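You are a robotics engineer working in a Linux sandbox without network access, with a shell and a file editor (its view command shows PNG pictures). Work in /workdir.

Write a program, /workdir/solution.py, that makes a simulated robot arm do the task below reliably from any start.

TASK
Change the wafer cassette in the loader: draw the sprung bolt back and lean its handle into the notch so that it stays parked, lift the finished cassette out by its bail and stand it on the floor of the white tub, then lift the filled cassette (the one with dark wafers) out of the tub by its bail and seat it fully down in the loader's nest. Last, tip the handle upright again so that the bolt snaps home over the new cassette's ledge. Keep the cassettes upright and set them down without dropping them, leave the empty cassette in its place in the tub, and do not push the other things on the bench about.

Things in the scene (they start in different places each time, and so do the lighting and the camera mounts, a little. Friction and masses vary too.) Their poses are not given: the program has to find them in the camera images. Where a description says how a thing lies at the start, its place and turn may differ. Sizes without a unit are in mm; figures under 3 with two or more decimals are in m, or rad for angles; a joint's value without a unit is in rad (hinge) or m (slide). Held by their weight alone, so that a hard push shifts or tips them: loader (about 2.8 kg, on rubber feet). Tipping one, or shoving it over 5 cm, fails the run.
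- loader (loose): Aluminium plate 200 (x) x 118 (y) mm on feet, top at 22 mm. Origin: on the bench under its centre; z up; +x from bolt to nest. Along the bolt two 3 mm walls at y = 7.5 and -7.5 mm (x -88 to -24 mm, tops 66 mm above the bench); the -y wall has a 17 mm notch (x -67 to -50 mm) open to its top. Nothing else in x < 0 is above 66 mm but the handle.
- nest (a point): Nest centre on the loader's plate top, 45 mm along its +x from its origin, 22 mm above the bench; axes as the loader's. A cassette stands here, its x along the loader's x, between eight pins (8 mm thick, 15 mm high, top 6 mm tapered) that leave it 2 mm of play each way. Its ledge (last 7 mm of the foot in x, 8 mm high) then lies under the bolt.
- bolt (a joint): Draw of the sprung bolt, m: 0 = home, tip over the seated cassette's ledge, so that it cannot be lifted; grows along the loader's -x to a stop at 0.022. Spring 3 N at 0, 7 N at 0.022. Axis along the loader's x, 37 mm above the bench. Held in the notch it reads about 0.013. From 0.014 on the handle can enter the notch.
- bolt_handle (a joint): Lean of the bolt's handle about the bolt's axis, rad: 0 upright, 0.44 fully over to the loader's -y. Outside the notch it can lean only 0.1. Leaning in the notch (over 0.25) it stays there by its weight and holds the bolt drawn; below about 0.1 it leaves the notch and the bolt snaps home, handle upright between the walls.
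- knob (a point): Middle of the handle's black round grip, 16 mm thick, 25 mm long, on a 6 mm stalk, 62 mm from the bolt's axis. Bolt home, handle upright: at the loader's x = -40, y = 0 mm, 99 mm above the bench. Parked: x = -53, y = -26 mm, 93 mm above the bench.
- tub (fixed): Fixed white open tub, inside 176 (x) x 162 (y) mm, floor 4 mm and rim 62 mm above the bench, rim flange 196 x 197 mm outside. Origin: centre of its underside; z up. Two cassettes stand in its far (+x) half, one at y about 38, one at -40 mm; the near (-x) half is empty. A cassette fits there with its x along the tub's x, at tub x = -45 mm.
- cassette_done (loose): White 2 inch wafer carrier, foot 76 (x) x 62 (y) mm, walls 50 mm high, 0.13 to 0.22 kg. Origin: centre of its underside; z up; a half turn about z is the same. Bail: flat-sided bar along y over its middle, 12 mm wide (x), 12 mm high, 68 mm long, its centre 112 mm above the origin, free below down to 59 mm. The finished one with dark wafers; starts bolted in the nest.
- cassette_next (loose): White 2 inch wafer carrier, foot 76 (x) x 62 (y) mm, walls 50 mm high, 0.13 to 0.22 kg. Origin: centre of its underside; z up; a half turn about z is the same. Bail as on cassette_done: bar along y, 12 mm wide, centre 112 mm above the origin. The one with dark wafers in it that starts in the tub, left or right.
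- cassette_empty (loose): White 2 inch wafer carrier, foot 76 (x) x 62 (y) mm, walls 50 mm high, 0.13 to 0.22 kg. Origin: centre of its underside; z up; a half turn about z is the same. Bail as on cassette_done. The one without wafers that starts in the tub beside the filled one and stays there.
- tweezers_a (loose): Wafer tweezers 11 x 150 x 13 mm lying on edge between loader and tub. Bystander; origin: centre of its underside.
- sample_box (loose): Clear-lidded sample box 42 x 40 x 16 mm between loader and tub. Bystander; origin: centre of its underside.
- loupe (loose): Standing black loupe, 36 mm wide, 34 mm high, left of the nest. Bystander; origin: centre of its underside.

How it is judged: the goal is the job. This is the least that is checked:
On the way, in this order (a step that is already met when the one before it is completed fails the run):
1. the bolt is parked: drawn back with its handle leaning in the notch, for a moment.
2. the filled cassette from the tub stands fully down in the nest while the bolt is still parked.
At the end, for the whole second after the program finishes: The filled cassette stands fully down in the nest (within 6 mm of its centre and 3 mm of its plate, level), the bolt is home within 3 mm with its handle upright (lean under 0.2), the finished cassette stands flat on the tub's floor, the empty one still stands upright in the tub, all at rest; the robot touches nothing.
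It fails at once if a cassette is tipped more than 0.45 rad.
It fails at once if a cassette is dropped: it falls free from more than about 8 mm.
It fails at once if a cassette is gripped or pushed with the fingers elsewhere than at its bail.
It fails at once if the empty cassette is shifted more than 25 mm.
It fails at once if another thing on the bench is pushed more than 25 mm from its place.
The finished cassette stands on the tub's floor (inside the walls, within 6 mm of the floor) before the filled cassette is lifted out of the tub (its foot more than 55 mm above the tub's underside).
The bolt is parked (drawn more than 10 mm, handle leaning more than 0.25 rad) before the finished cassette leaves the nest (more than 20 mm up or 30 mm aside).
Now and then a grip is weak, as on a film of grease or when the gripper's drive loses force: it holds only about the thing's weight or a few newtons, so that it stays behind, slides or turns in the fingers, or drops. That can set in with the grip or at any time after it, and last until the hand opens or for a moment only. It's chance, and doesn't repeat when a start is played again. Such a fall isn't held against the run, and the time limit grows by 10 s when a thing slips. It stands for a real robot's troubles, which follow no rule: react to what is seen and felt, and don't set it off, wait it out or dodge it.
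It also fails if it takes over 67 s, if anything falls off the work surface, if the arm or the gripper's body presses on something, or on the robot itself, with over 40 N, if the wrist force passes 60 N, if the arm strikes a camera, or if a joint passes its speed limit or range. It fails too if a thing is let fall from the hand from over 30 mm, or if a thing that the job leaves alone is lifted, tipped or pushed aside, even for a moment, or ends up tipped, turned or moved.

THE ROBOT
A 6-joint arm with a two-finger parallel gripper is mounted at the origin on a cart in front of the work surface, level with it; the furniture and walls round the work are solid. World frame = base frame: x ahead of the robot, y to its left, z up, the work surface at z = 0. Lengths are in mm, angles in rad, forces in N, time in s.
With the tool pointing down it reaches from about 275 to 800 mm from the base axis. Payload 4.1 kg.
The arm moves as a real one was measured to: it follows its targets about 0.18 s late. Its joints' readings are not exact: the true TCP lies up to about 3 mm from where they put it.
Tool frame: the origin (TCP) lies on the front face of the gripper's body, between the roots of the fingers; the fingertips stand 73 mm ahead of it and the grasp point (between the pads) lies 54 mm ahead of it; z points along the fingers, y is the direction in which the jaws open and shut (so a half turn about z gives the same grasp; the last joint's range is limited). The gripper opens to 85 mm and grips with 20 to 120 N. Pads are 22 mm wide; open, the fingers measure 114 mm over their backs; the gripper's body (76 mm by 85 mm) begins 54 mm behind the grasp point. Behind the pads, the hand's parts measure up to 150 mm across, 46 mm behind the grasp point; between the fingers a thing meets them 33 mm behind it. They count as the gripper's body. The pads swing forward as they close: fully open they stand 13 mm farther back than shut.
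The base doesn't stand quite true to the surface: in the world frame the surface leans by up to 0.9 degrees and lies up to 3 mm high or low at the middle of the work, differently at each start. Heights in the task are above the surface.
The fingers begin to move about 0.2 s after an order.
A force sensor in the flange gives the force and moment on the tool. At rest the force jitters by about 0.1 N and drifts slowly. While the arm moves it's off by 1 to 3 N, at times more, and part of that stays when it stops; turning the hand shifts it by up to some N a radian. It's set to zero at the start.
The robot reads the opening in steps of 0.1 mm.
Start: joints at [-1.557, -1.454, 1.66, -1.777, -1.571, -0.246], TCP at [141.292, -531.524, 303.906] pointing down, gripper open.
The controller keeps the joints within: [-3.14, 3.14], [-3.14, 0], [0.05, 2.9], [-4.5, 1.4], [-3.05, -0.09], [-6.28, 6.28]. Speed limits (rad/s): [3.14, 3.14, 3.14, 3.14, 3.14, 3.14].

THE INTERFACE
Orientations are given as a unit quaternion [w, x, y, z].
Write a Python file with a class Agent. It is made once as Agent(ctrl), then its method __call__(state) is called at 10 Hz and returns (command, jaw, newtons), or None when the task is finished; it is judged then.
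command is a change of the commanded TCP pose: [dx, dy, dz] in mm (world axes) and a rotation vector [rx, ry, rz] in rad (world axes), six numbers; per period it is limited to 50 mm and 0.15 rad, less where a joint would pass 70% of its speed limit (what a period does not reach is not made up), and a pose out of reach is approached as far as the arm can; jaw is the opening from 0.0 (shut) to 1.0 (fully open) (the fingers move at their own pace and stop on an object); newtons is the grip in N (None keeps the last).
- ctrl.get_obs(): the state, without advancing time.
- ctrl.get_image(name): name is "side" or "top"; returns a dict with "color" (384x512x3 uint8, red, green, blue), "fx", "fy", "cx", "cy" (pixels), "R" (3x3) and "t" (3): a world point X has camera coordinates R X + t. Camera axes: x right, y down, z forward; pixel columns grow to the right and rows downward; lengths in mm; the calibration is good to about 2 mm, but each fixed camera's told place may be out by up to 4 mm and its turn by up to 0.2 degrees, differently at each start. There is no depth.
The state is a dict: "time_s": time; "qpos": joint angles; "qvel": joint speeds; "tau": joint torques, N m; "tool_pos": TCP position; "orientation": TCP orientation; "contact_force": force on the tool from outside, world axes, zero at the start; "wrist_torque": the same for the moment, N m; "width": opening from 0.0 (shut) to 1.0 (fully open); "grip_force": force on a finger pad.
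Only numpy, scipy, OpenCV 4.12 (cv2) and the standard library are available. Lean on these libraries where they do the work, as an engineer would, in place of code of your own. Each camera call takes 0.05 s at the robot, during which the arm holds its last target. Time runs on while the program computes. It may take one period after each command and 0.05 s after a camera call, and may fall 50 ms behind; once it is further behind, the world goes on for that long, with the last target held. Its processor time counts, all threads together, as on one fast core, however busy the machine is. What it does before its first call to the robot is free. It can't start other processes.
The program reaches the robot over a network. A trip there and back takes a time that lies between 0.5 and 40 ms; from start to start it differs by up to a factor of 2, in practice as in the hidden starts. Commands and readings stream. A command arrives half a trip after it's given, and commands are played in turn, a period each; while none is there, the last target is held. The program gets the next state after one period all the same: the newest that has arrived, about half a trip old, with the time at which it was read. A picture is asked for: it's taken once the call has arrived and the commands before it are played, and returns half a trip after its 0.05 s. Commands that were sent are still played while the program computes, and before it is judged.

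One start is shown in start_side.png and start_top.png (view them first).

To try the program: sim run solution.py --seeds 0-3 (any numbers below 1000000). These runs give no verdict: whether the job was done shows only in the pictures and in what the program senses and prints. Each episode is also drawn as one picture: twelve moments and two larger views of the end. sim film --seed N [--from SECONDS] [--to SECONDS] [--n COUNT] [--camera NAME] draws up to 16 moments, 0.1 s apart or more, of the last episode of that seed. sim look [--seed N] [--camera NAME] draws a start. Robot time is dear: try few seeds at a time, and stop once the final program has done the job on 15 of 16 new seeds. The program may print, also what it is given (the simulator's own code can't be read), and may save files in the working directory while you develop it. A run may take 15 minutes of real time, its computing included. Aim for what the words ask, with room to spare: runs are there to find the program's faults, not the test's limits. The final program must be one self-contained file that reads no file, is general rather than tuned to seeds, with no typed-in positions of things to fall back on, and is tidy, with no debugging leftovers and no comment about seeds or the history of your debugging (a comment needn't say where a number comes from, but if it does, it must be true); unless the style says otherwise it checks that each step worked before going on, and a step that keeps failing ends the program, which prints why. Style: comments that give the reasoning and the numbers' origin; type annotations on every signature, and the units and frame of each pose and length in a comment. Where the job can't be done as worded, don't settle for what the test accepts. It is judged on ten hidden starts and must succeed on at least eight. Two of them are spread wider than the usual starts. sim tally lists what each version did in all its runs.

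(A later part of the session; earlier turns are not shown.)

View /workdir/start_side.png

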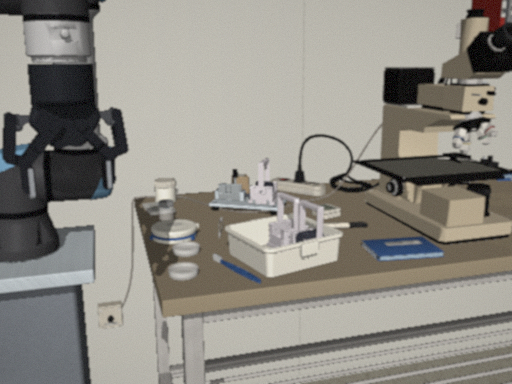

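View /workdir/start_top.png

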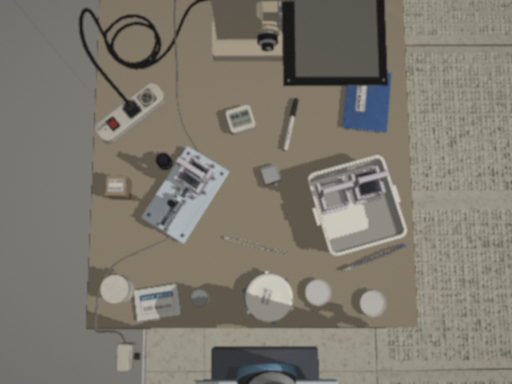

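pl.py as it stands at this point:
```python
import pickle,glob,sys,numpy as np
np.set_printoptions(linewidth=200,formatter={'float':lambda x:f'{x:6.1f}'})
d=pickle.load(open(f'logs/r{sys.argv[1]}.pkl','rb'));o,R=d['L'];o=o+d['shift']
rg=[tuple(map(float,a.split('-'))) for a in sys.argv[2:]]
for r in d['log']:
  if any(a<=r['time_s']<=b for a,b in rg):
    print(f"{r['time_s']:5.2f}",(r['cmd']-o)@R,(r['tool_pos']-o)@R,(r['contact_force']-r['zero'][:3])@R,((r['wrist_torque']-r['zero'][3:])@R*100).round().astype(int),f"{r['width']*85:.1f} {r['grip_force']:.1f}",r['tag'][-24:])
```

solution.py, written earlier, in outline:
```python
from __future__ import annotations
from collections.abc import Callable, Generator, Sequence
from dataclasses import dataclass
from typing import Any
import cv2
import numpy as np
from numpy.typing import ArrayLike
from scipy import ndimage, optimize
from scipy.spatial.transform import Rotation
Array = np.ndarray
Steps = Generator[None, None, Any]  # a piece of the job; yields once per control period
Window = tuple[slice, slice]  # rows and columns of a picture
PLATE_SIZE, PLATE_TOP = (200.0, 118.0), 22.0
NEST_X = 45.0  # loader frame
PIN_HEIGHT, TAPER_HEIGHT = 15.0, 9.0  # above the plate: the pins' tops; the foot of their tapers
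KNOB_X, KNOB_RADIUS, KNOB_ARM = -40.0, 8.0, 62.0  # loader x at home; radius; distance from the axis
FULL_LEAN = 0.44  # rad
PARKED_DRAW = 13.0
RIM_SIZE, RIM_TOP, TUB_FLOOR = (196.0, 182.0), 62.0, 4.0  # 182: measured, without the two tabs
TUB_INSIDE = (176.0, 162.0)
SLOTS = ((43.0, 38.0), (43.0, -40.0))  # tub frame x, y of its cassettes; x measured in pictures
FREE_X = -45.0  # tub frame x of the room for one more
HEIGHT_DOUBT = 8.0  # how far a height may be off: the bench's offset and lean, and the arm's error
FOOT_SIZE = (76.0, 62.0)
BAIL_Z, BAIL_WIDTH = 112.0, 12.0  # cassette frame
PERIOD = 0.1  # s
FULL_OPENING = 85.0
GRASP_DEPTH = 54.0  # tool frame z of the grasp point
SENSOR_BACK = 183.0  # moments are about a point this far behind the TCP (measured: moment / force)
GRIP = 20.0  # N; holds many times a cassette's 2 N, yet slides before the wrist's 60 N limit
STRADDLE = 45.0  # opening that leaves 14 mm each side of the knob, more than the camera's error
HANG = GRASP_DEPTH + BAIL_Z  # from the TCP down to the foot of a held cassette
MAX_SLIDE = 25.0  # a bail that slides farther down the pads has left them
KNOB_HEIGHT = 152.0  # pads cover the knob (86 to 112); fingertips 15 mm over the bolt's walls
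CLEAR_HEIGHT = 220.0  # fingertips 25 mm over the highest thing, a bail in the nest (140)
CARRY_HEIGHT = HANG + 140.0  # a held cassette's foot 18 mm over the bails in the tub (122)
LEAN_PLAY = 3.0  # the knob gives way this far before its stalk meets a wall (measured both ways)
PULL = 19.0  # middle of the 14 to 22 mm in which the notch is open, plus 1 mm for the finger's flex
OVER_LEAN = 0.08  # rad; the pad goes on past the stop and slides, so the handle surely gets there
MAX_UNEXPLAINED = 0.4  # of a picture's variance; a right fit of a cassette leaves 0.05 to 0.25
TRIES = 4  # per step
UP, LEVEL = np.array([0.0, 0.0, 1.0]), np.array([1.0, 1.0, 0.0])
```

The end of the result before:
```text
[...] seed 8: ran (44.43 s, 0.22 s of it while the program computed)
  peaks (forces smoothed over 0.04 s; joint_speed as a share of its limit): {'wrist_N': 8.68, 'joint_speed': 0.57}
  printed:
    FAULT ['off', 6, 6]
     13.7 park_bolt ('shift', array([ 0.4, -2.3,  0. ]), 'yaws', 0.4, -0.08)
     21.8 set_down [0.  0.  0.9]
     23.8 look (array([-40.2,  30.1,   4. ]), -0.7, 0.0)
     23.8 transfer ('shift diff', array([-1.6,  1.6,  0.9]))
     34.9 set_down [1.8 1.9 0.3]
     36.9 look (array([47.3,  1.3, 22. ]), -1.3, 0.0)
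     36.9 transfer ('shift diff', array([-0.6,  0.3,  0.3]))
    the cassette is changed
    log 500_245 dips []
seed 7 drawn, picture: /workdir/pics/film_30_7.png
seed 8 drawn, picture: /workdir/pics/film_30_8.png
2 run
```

```bash
cd /workdir; sim film --seed 2 --from 31.5 --to 35.5 --n 8; python3 pl.py 552_193 31.5-34.6; echo; python3 pl.py 538_205 15.6-19
cat > t4.py <<'E'
from solution import *; import pickle,sys
d=pickle.load(open(f'logs/r{sys.argv[1]}.pkl','rb'));I=[i for n,i in d['imgs']]
o=[cv2.resize(I[k]['color'][90:290,110:410],None,fx=3,fy=3,interpolation=cv2.INTER_CUBIC) for k in map(int,sys.argv[2:])]
cv2.imwrite('a.png',np.hstack(o)[...,::-1])
E
python3 t4.py 565_127 3 4
```

View /workdir/a.png

View /workdir/pics/film_27_2.png

```text
picture: /workdir/pics/part_0_2.png
31.51 [  45.0    0.0  264.7] [  45.1   -0.0  297.8] [   1.0   -1.3   -0.7] [-3 -3  0] 11.5 26.3 down/move_to_height/move
31.61 [  45.0    0.0  248.3] [  45.2    0.0  287.7] [   0.7   -1.7   -0.8] [-4 -2 -1] 11.5 26.3 down/move_to_height/move
31.71 [  45.0    0.0  232.7] [  45.2    0.1  274.4] [   0.9   -0.9   -1.4] [-4 -3 -1] 11.5 26.3 down/move_to_height/move
31.81 [  45.0    0.0  219.5] [  45.2    0.1  259.2] [   0.1   -1.2   -1.2] [-4 -3  0] 11.5 26.3 down/move_to_height/move
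31.91 [  45.0    0.0  210.4] [  45.2    0.1  243.6] [   0.5   -0.4   -1.9] [-5 -3 -1] 11.5 26.3 down/move_to_height/move
32.01 [  45.0    0.0  207.0] [  45.2    0.1  229.6] [  -0.1   -1.8   -0.6] [-5 -3 -1] 24.3 0.0 down/move_to_height/move
32.11 [  45.0    0.0  207.0] [  45.1    0.0  218.4] [   0.0   -1.3    0.3] [-4 -3 -1] 25.5 0.0 transfer/set_down/settle
32.21 [  45.0    0.0  207.0] [  45.0    0.0  211.5] [   0.7   -0.7    0.1] [-4 -4  0] 12.2 0.0 transfer/set_down/settle
32.31 [  45.0    0.0  207.0] [  45.5    0.3  210.7] [  -7.7   -5.0   33.6] [-114  204   -1] 11.1 22.5 transfer/set_down/settle
32.41 [  45.0    0.0  207.0] [  45.7    0.4  210.6] [  -8.2   -6.1   37.8] [-130  228    0] 11.1 23.0 transfer/set_down/settle
32.51 [  45.0    0.0  207.0] [  45.7    0.4  210.6] [  -8.8   -6.2   39.0] [-133  237    1] 11.1 23.1 transfer/set_down/settle
32.61 [  45.0    0.0  207.0] [  45.7    0.4  210.5] [  -8.8   -6.0   39.8] [-135  239    0] 11.1 23.2 transfer/set_down/settle
32.71 [  45.0    0.0  207.0] [  45.7    0.4  210.5] [  -8.8   -5.9   40.0] [-135  240    0] 11.1 23.2 transfer/set_down/settle
32.81 [  45.0    0.0  207.0] [  45.7    0.4  210.6] [  -8.8   -6.2   39.8] [-136  241    2] 11.1 23.2 transfer/set_down/settle
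32.91 [  45.0    0.0  205.8] [  45.7    0.4  210.5] [  -0.1   -0.0    0.2] [ 1  0 -1] 11.1 23.2 sfer/set_down/touch_down
33.01 [  44.9   -0.0  204.6] [  45.7    0.4  210.5] [  -0.6   -0.1    2.0] [-9 17 -1] 11.1 23.4 sfer/set_down/touch_down
33.11 [  45.8    0.5  212.3] [  45.8    0.5  210.3] [  -3.3   -1.8   10.4] [-53  95   0] 11.1 24.4 sfer/set_down/touch_down
33.21 [  44.7   -0.2  212.3] [  45.9    0.5  210.4] [  -2.1   -1.1    6.7] [-35  54   0] 11.1 23.9 transfer/set_down/move
33.31 [  43.7   -0.8  212.3] [  45.8    0.5  211.2] [  11.0    5.4  -30.8] [ 138 -268   -1] 11.1 20.0 transfer/set_down/move
33.41 [  43.7   -0.8  212.3] [  45.1    0.0  211.5] [  10.2    5.4  -41.3] [ 133 -245   -1] 11.1 19.5 transfer/set_down/wait
33.51 [  43.7   -0.8  212.3] [  44.3   -0.4  211.8] [   9.8    5.2  -41.8] [ 133 -243   -2] 11.1 19.5 transfer/set_down/wait
33.61 [  44.2   -0.4  211.1] [  43.9   -0.7  212.1] [   9.9    5.1  -42.2] [ 131 -243   -1] 11.1 19.5 sfer/set_down/touch_down
33.71 [  44.7   -0.1  209.9] [  43.7   -0.7  212.1] [   9.6    5.0  -42.1] [ 132 -242   -2] 11.1 19.5 sfer/set_down/touch_down
33.81 [  45.2    0.3  208.7] [  43.9   -0.6  211.5] [   9.5    4.7  -40.6] [ 128 -239   -1] 11.1 19.6 sfer/set_down/touch_down
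33.91 [  45.7    0.6  207.5] [  44.5   -0.2  211.2] [   6.8    3.4  -28.6] [  87 -166   -1] 11.1 20.8 sfer/set_down/touch_down
34.01 [  46.2    0.8  206.3] [  45.2    0.2  211.0] [   4.4    2.0  -18.1] [  53 -105   -1] 11.1 21.9 sfer/set_down/touch_down
34.11 [  46.3    0.9  205.1] [  45.9    0.6  210.7] [   1.7    0.9   -7.0] [ 17 -45  -1] 11.1 23.0 sfer/set_down/touch_down
34.21 [  46.5    0.9  212.5] [  46.5    0.9  210.5] [  -2.4   -2.3    5.0] [-57  68   1] 11.1 24.4 sfer/set_down/touch_down
34.31 [  45.5    0.2  212.5] [  46.8    1.1  210.5] [  -3.6   -3.2    3.8] [-86 107  -1] 11.1 24.3 transfer/set_down/move
34.41 [  44.6   -0.6  212.5] [  46.5    0.9  211.3] [   6.9    3.2  -31.8] [  76 -173    0] 11.1 20.5 transfer/set_down/move
34.51 [  44.6   -0.6  212.5] [  45.9    0.4  211.6] [   9.9    5.5  -41.6] [ 133 -243   -2] 11.1 19.5 transfer/set_down/wait

15.68 [  45.0    0.0  188.0] [  45.0   -0.0  188.1] [  -0.3   -0.3    0.6] [-1  1  1] 11.5 25.4 ransfer/pick_up/set_jaws
15.78 [  45.0    0.0  189.3] [  45.0   -0.0  188.1] [  -0.3   -0.3    0.8] [-1  0  0] 11.5 25.4 transfer/pick_up/move
15.88 [  45.0    0.0  192.7] [  45.0   -0.0  188.1] [  -0.2   -0.2   -0.9] [-2 -4 -1] 11.5 25.2 transfer/pick_up/move
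15.98 [  45.0    0.0  197.0] [  44.9    0.0  188.7] [  -0.9   -0.5   -1.1] [-3  3  1] 11.7 16.0 transfer/pick_up/move
16.08 [  45.0    0.0  201.3] [  44.9    0.0  190.9] [  -0.0   -0.7   -1.2] [-1  2  1] 11.7 14.9 transfer/pick_up/move
16.18 [  45.0    0.0  204.7] [  44.9    0.0  194.3] [  -0.3   -0.8   -1.9] [-2 -1  3] 11.7 13.4 transfer/pick_up/move
16.28 [  45.0    0.0  206.0] [  45.0    0.0  198.2] [  -0.0   -0.4   -1.1] [1 1 0] 11.7 11.8 transfer/pick_up/move
16.38 [  45.0    0.0  206.0] [  45.0    0.0  201.9] [  -0.2   -0.6   -1.5] [0 0 2] 11.5 14.8 down/move_to_height/move
16.48 [  45.0    0.0  206.0] [  45.0    0.0  204.3] [   0.0   -1.3   -1.1] [-5  2  3] 11.4 15.2 /pick_up/set_down/settle
16.58 [  45.0    0.0  206.0] [  45.0    0.0  205.3] [   0.5   -0.6   -1.8] [-1 -6  2] 11.4 15.2 /pick_up/set_down/settle
16.68 [  45.0    0.0  204.8] [  45.0    0.0  205.7] [  -0.1    0.0    0.2] [ 1 -2  0] 11.4 15.2 k_up/set_down/touch_down
16.78 [  45.0    0.0  203.6] [  45.0    0.0  205.8] [  -0.5    0.2    1.5] [ 2 10 -1] 11.4 15.3 k_up/set_down/touch_down
16.88 [  44.9    0.0  202.4] [  45.0   -0.0  205.4] [  -1.2    0.1    2.9] [ 1 26 -2] 11.4 15.7 k_up/set_down/touch_down
16.98 [  44.8   -0.0  201.2] [  45.0   -0.0  204.5] [  -0.8   -0.2    3.2] [-1 20  0] 11.4 16.4 k_up/set_down/touch_down
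17.08 [  44.8   -0.0  200.0] [  45.0   -0.0  203.4] [  -0.9    0.0    3.4] [-2  8 -3] 11.4 17.1 k_up/set_down/touch_down
17.18 [  44.8   -0.0  198.8] [  45.0   -0.0  202.2] [   0.4    0.1    3.5] [ 0 -9 -2] 11.4 17.8 k_up/set_down/touch_down
17.28 [  44.9   -0.0  203.1] [  44.9   -0.0  201.1] [   0.3    0.1    3.5] [ -2 -15  -1] 11.4 18.5 k_up/set_down/touch_down
17.38 [  46.2   -0.3  203.1] [  44.9   -0.0  200.2] [   0.2    0.3    2.9] [ -3 -13  -1] 11.5 16.5 er/pick_up/set_down/move
17.48 [  47.4   -0.5  203.1] [  44.9    0.0  201.1] [  -1.2    0.0   -0.2] [ 1 11 -1] 11.5 15.4 er/pick_up/set_down/move
17.58 [  47.4   -0.5  203.1] [  45.6   -0.1  202.3] [  -0.9    0.1    0.2] [ 2 10 -2] 11.5 14.9 er/pick_up/set_down/wait
17.68 [  47.4   -0.5  203.1] [  46.5   -0.3  202.7] [  -1.0    0.3   -0.2] [ 3  7 -3] 11.5 14.6 er/pick_up/set_down/wait
17.78 [  47.3   -0.5  201.9] [  47.0   -0.4  202.9] [  -1.3    0.3    0.5] [ 5 24  0] 11.5 14.7 k_up/set_down/touch_down
17.88 [  47.1   -0.5  200.7] [  47.2   -0.5  202.9] [  -2.2    0.2    2.3] [ 7 40  1] 11.5 14.9 k_up/set_down/touch_down
17.98 [  47.0   -0.5  199.5] [  47.3   -0.5  202.4] [  -1.6    0.2    2.2] [ 1 38  1] 11.5 15.1 k_up/set_down/touch_down
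18.08 [  46.8   -0.5  198.3] [  47.2   -0.5  201.5] [  -1.8   -0.5    2.8] [-4 41  2] 11.5 15.6 k_up/set_down/touch_down
18.18 [  46.6   -0.5  197.1] [  47.0   -0.5  200.3] [  -2.0    0.1    3.4] [-1 40  0] 11.5 16.2 k_up/set_down/touch_down
18.28 [  46.6   -0.5  195.9] [  46.9   -0.5  199.1] [  -0.8    0.2    1.7] [-1 10 -1] 24.3 0.0 k_up/set_down/touch_down
18.38 [  46.6   -0.5  194.7] [  46.7   -0.5  197.9] [  -0.6    0.2    1.8] [-1  7 -2] 25.5 0.0 k_up/set_down/touch_down
18.48 [  46.6   -0.5  193.5] [  46.7   -0.5  196.7] [  -0.4   -0.7    1.7] [-1  7 -1] 12.2 0.0 k_up/set_down/touch_down
18.58 [  46.8   -0.6  198.4] [  46.8   -0.6  196.4] [  -5.9    1.7   19.5] [ 49 150   4] 11.4 24.4 k_up/set_down/touch_down
18.68 [  46.8   -0.6  196.4] [  46.9   -0.6  196.4] [  -7.7    2.4   21.2] [ 58 187   5] 11.4 24.6 transfer/set_jaws/wait
18.78 [  46.8   -0.6  196.4] [  46.8   -0.5  196.8] [  -1.3   -0.0    1.4] [ 3 26  2] 11.4 22.1 transfer/set_jaws/wait
18.88 [  46.8   -0.6  196.4] [  46.8   -0.6  196.7] [  -2.0   -0.1    3.7] [ 7 38  2] 11.4 22.3 transfer/set_jaws/wait
18.98 [  46.8   -0.6  196.4] [  46.8   -0.6  196.5] [  -0.7   -0.2    2.2] [-3  9 -1] 24.6 0.0 transfer/set_jaws
```

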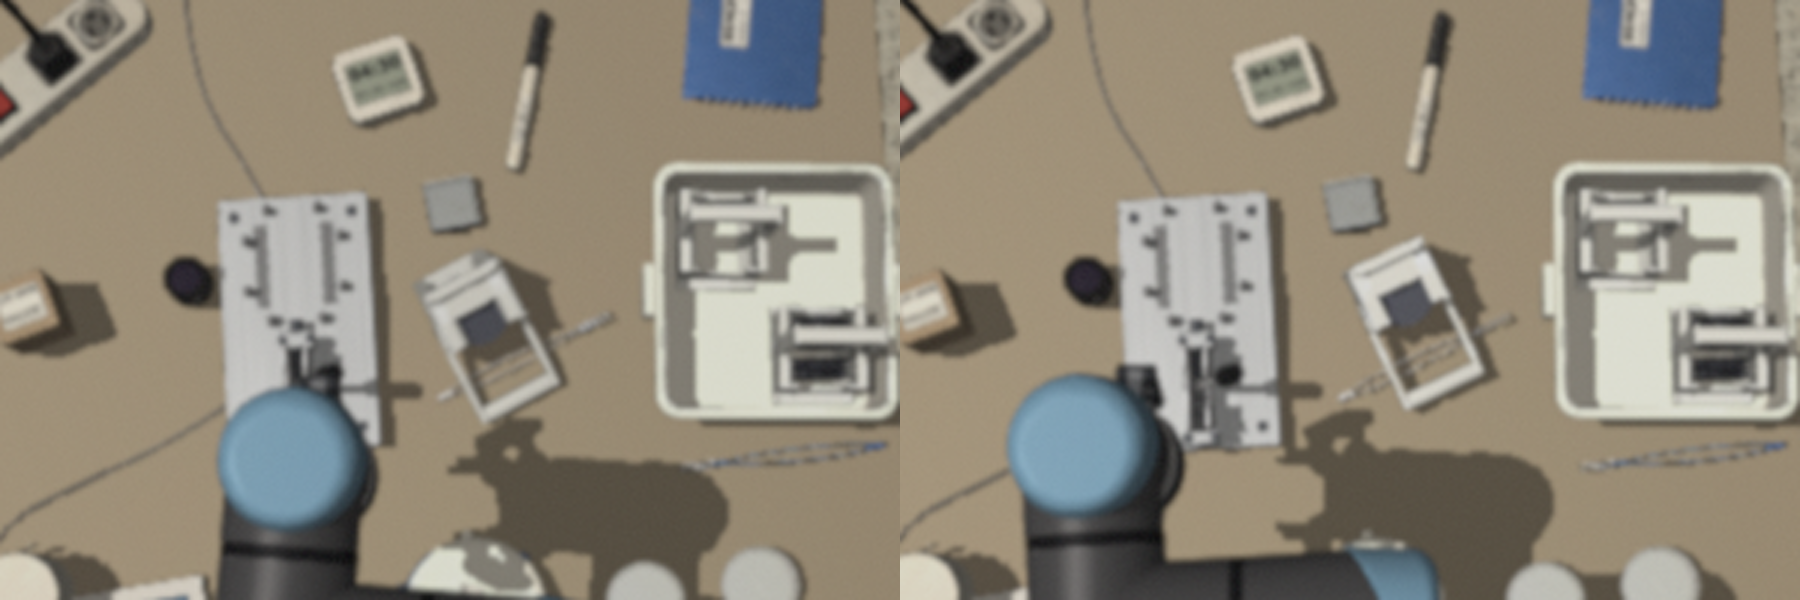

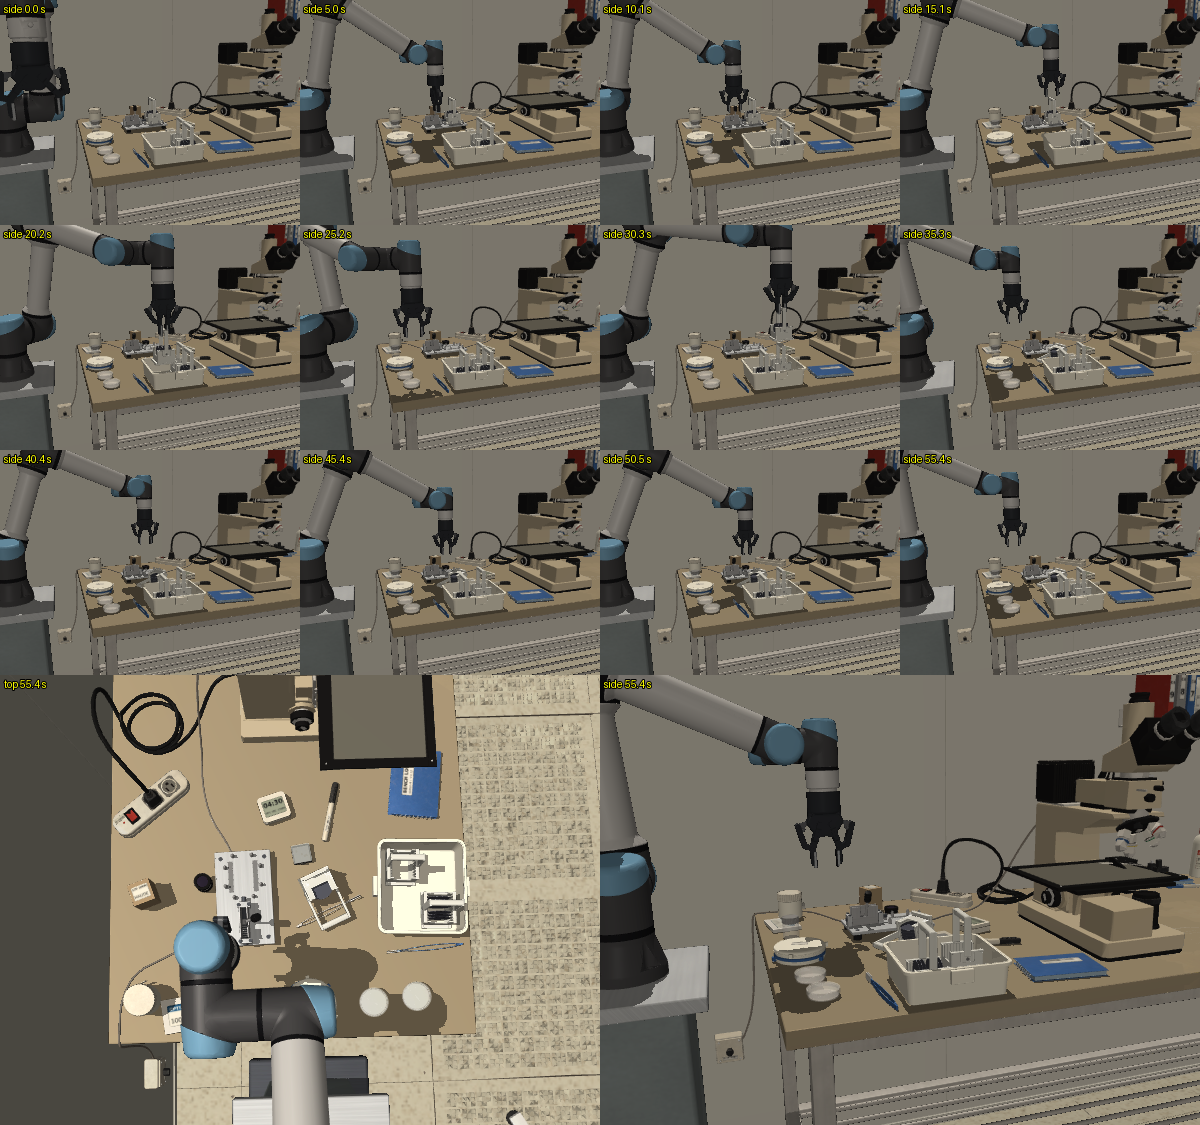

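View /workdir/pics/part_0_2.png

```bash
cd /workdir; python3 pl.py 565_127 32.4-35.1
```

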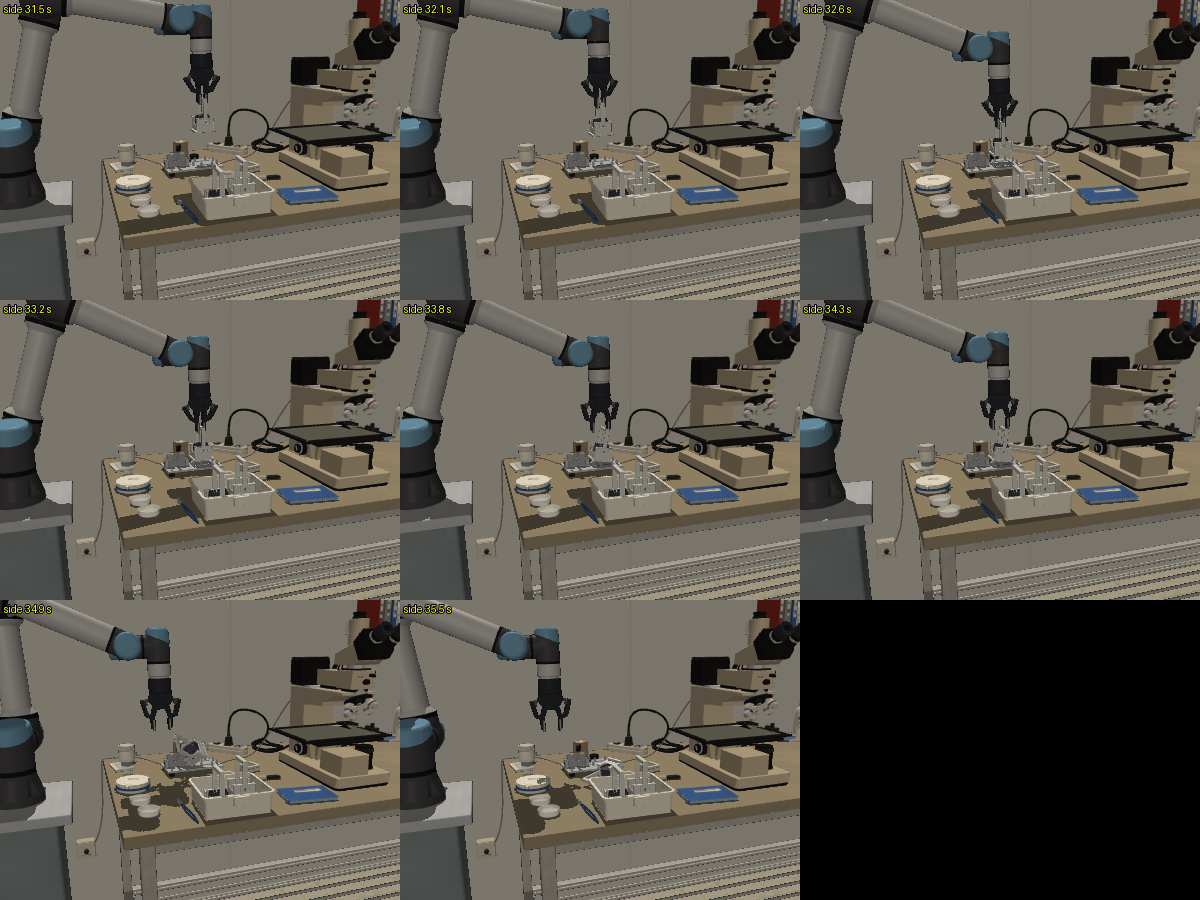

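```text
32.44 [  37.0    0.0  210.4] [  37.2   -0.0  244.8] [  -0.1    1.2   -2.3] [ 0 -1  0] 11.4 26.5 sfer/move_to_height/move
32.54 [  37.0    0.0  207.0] [  37.1   -0.0  230.5] [  -0.7    0.7   -2.2] [-3 -2  1] 11.4 26.5 sfer/move_to_height/move
32.64 [  37.0    0.0  207.0] [  37.0   -0.0  219.0] [   0.1    1.2   -3.5] [-1  0  3] 11.4 26.5 transfer/settle
32.74 [  37.0    0.0  207.0] [  36.9   -0.0  211.7] [  -0.4    0.0   -2.5] [-1 -1  0] 11.4 26.5 transfer/settle
32.84 [  37.0    0.0  207.0] [  36.9   -0.0  208.4] [  -0.5    1.4   -2.4] [-1 -1  2] 11.4 26.5 transfer/settle
32.94 [  37.0    0.0  205.8] [  36.9    0.0  207.3] [   0.3   -0.6    0.4] [ 0  0 -1] 11.4 26.6 transfer/touch_down
33.04 [  37.0    0.0  204.6] [  37.0   -0.0  207.0] [   0.3   -0.1    2.2] [-1  0  0] 11.4 26.8 transfer/touch_down
33.14 [  37.1   -0.0  208.6] [  37.1   -0.0  206.6] [   0.7   -0.7    4.5] [-1 -8  0] 11.4 27.2 transfer/touch_down
33.24 [  37.1   -0.0  206.6] [  37.2   -0.0  206.2] [   0.9   -0.7    7.2] [ -1 -14   0] 11.4 27.5 transfer/set_jaws/wait
33.34 [  37.1   -0.0  206.6] [  37.1   -0.0  206.8] [  -0.0   -0.2    1.7] [0 9 0] 11.4 26.8 transfer/set_jaws/wait
33.44 [  37.1   -0.0  206.6] [  37.1   -0.0  207.0] [   0.4   -0.5    1.6] [ 0  5 -1] 11.4 26.8 transfer/set_jaws/wait
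33.54 [  37.1   -0.0  206.6] [  37.1   -0.0  206.7] [   0.2   -0.0    0.8] [  1 -11   0] 23.5 0.3 transfer/set_jaws
33.64 [  37.1   -0.0  206.6] [  37.1   -0.0  206.6] [   0.5   -0.0    1.3] [ -1 -10   0] 38.3 0.3 transfer/set_jaws
33.74 [  37.1   -0.0  206.6] [  37.1   -0.0  206.6] [  -0.0   -0.4    1.6] [  1 -10  -1] 45.0 0.2 transfer/set_jaws
33.84 [  37.1   -0.0  210.1] [  37.1   -0.0  206.6] [   0.3   -0.5    1.4] [  0 -10   0] 45.0 0.2 rise/move_to_height/move
33.94 [  37.1   -0.0  216.5] [  37.0   -0.0  206.7] [   0.7   -1.0    0.7] [ 0 -8 -2] 45.0 0.2 rise/move_to_height/move
34.04 [  37.1   -0.0  220.0] [  37.0   -0.0  208.4] [   1.2   -0.2    0.5] [  0 -10  -1] 45.0 0.2 rise/move_to_height/move
34.14 [  29.4   -1.3  220.4] [  37.1   -0.0  212.4] [   0.5   -0.5    1.3] [ 0 -9  0] 45.0 0.2 transfer/look/move
34.24 [   9.0   -4.5  221.6] [  36.8   -0.1  216.6] [   1.8   -0.8    1.0] [  1 -18  -2] 45.0 0.2 transfer/look/move
34.34 [ -19.7   -9.1  223.2] [  32.7   -0.8  219.1] [   2.6   -0.1    3.2] [  3 -59  -1] 45.0 0.8 transfer/look/move
34.44 [ -52.7  -14.4  225.0] [  20.4   -2.9  220.8] [   2.2   -0.3    3.0] [  1 -48  -1] 45.0 0.6 transfer/look/move
34.54 [ -85.6  -19.7  226.8] [  -1.0   -6.5  222.6] [   3.0    0.6    2.6] [ -2 -51  -2] 45.0 0.8 transfer/look/move
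34.64 [-114.4  -24.3  228.4] [ -29.0  -11.1  224.7] [   1.4   -0.5    1.0] [  2 -15  -1] 45.0 0.2 transfer/look/move
34.74 [-134.7  -27.5  229.6] [ -60.1  -16.2  226.7] [  -0.9   -0.0    0.6] [-2 -3  0] 45.0 0.1 transfer/look/move
34.84 [-142.4  -28.8  230.0] [ -90.2  -21.0  228.5] [  -0.7   -1.1    2.1] [-1 11 -1] 45.0 0.0 transfer/look/move
34.94 [-142.4  -28.8  230.0] [-115.1  -24.8  229.6] [  -1.4   -0.0    1.7] [-3 19  0] 45.0 0.0 transfer/look/wait
35.04 [-142.4  -28.8  230.0] [-131.1  -27.1  230.1] [  -0.8   -0.7    0.8] [-3 18 -1] 45.0 0.0 transfer/look/wait
```

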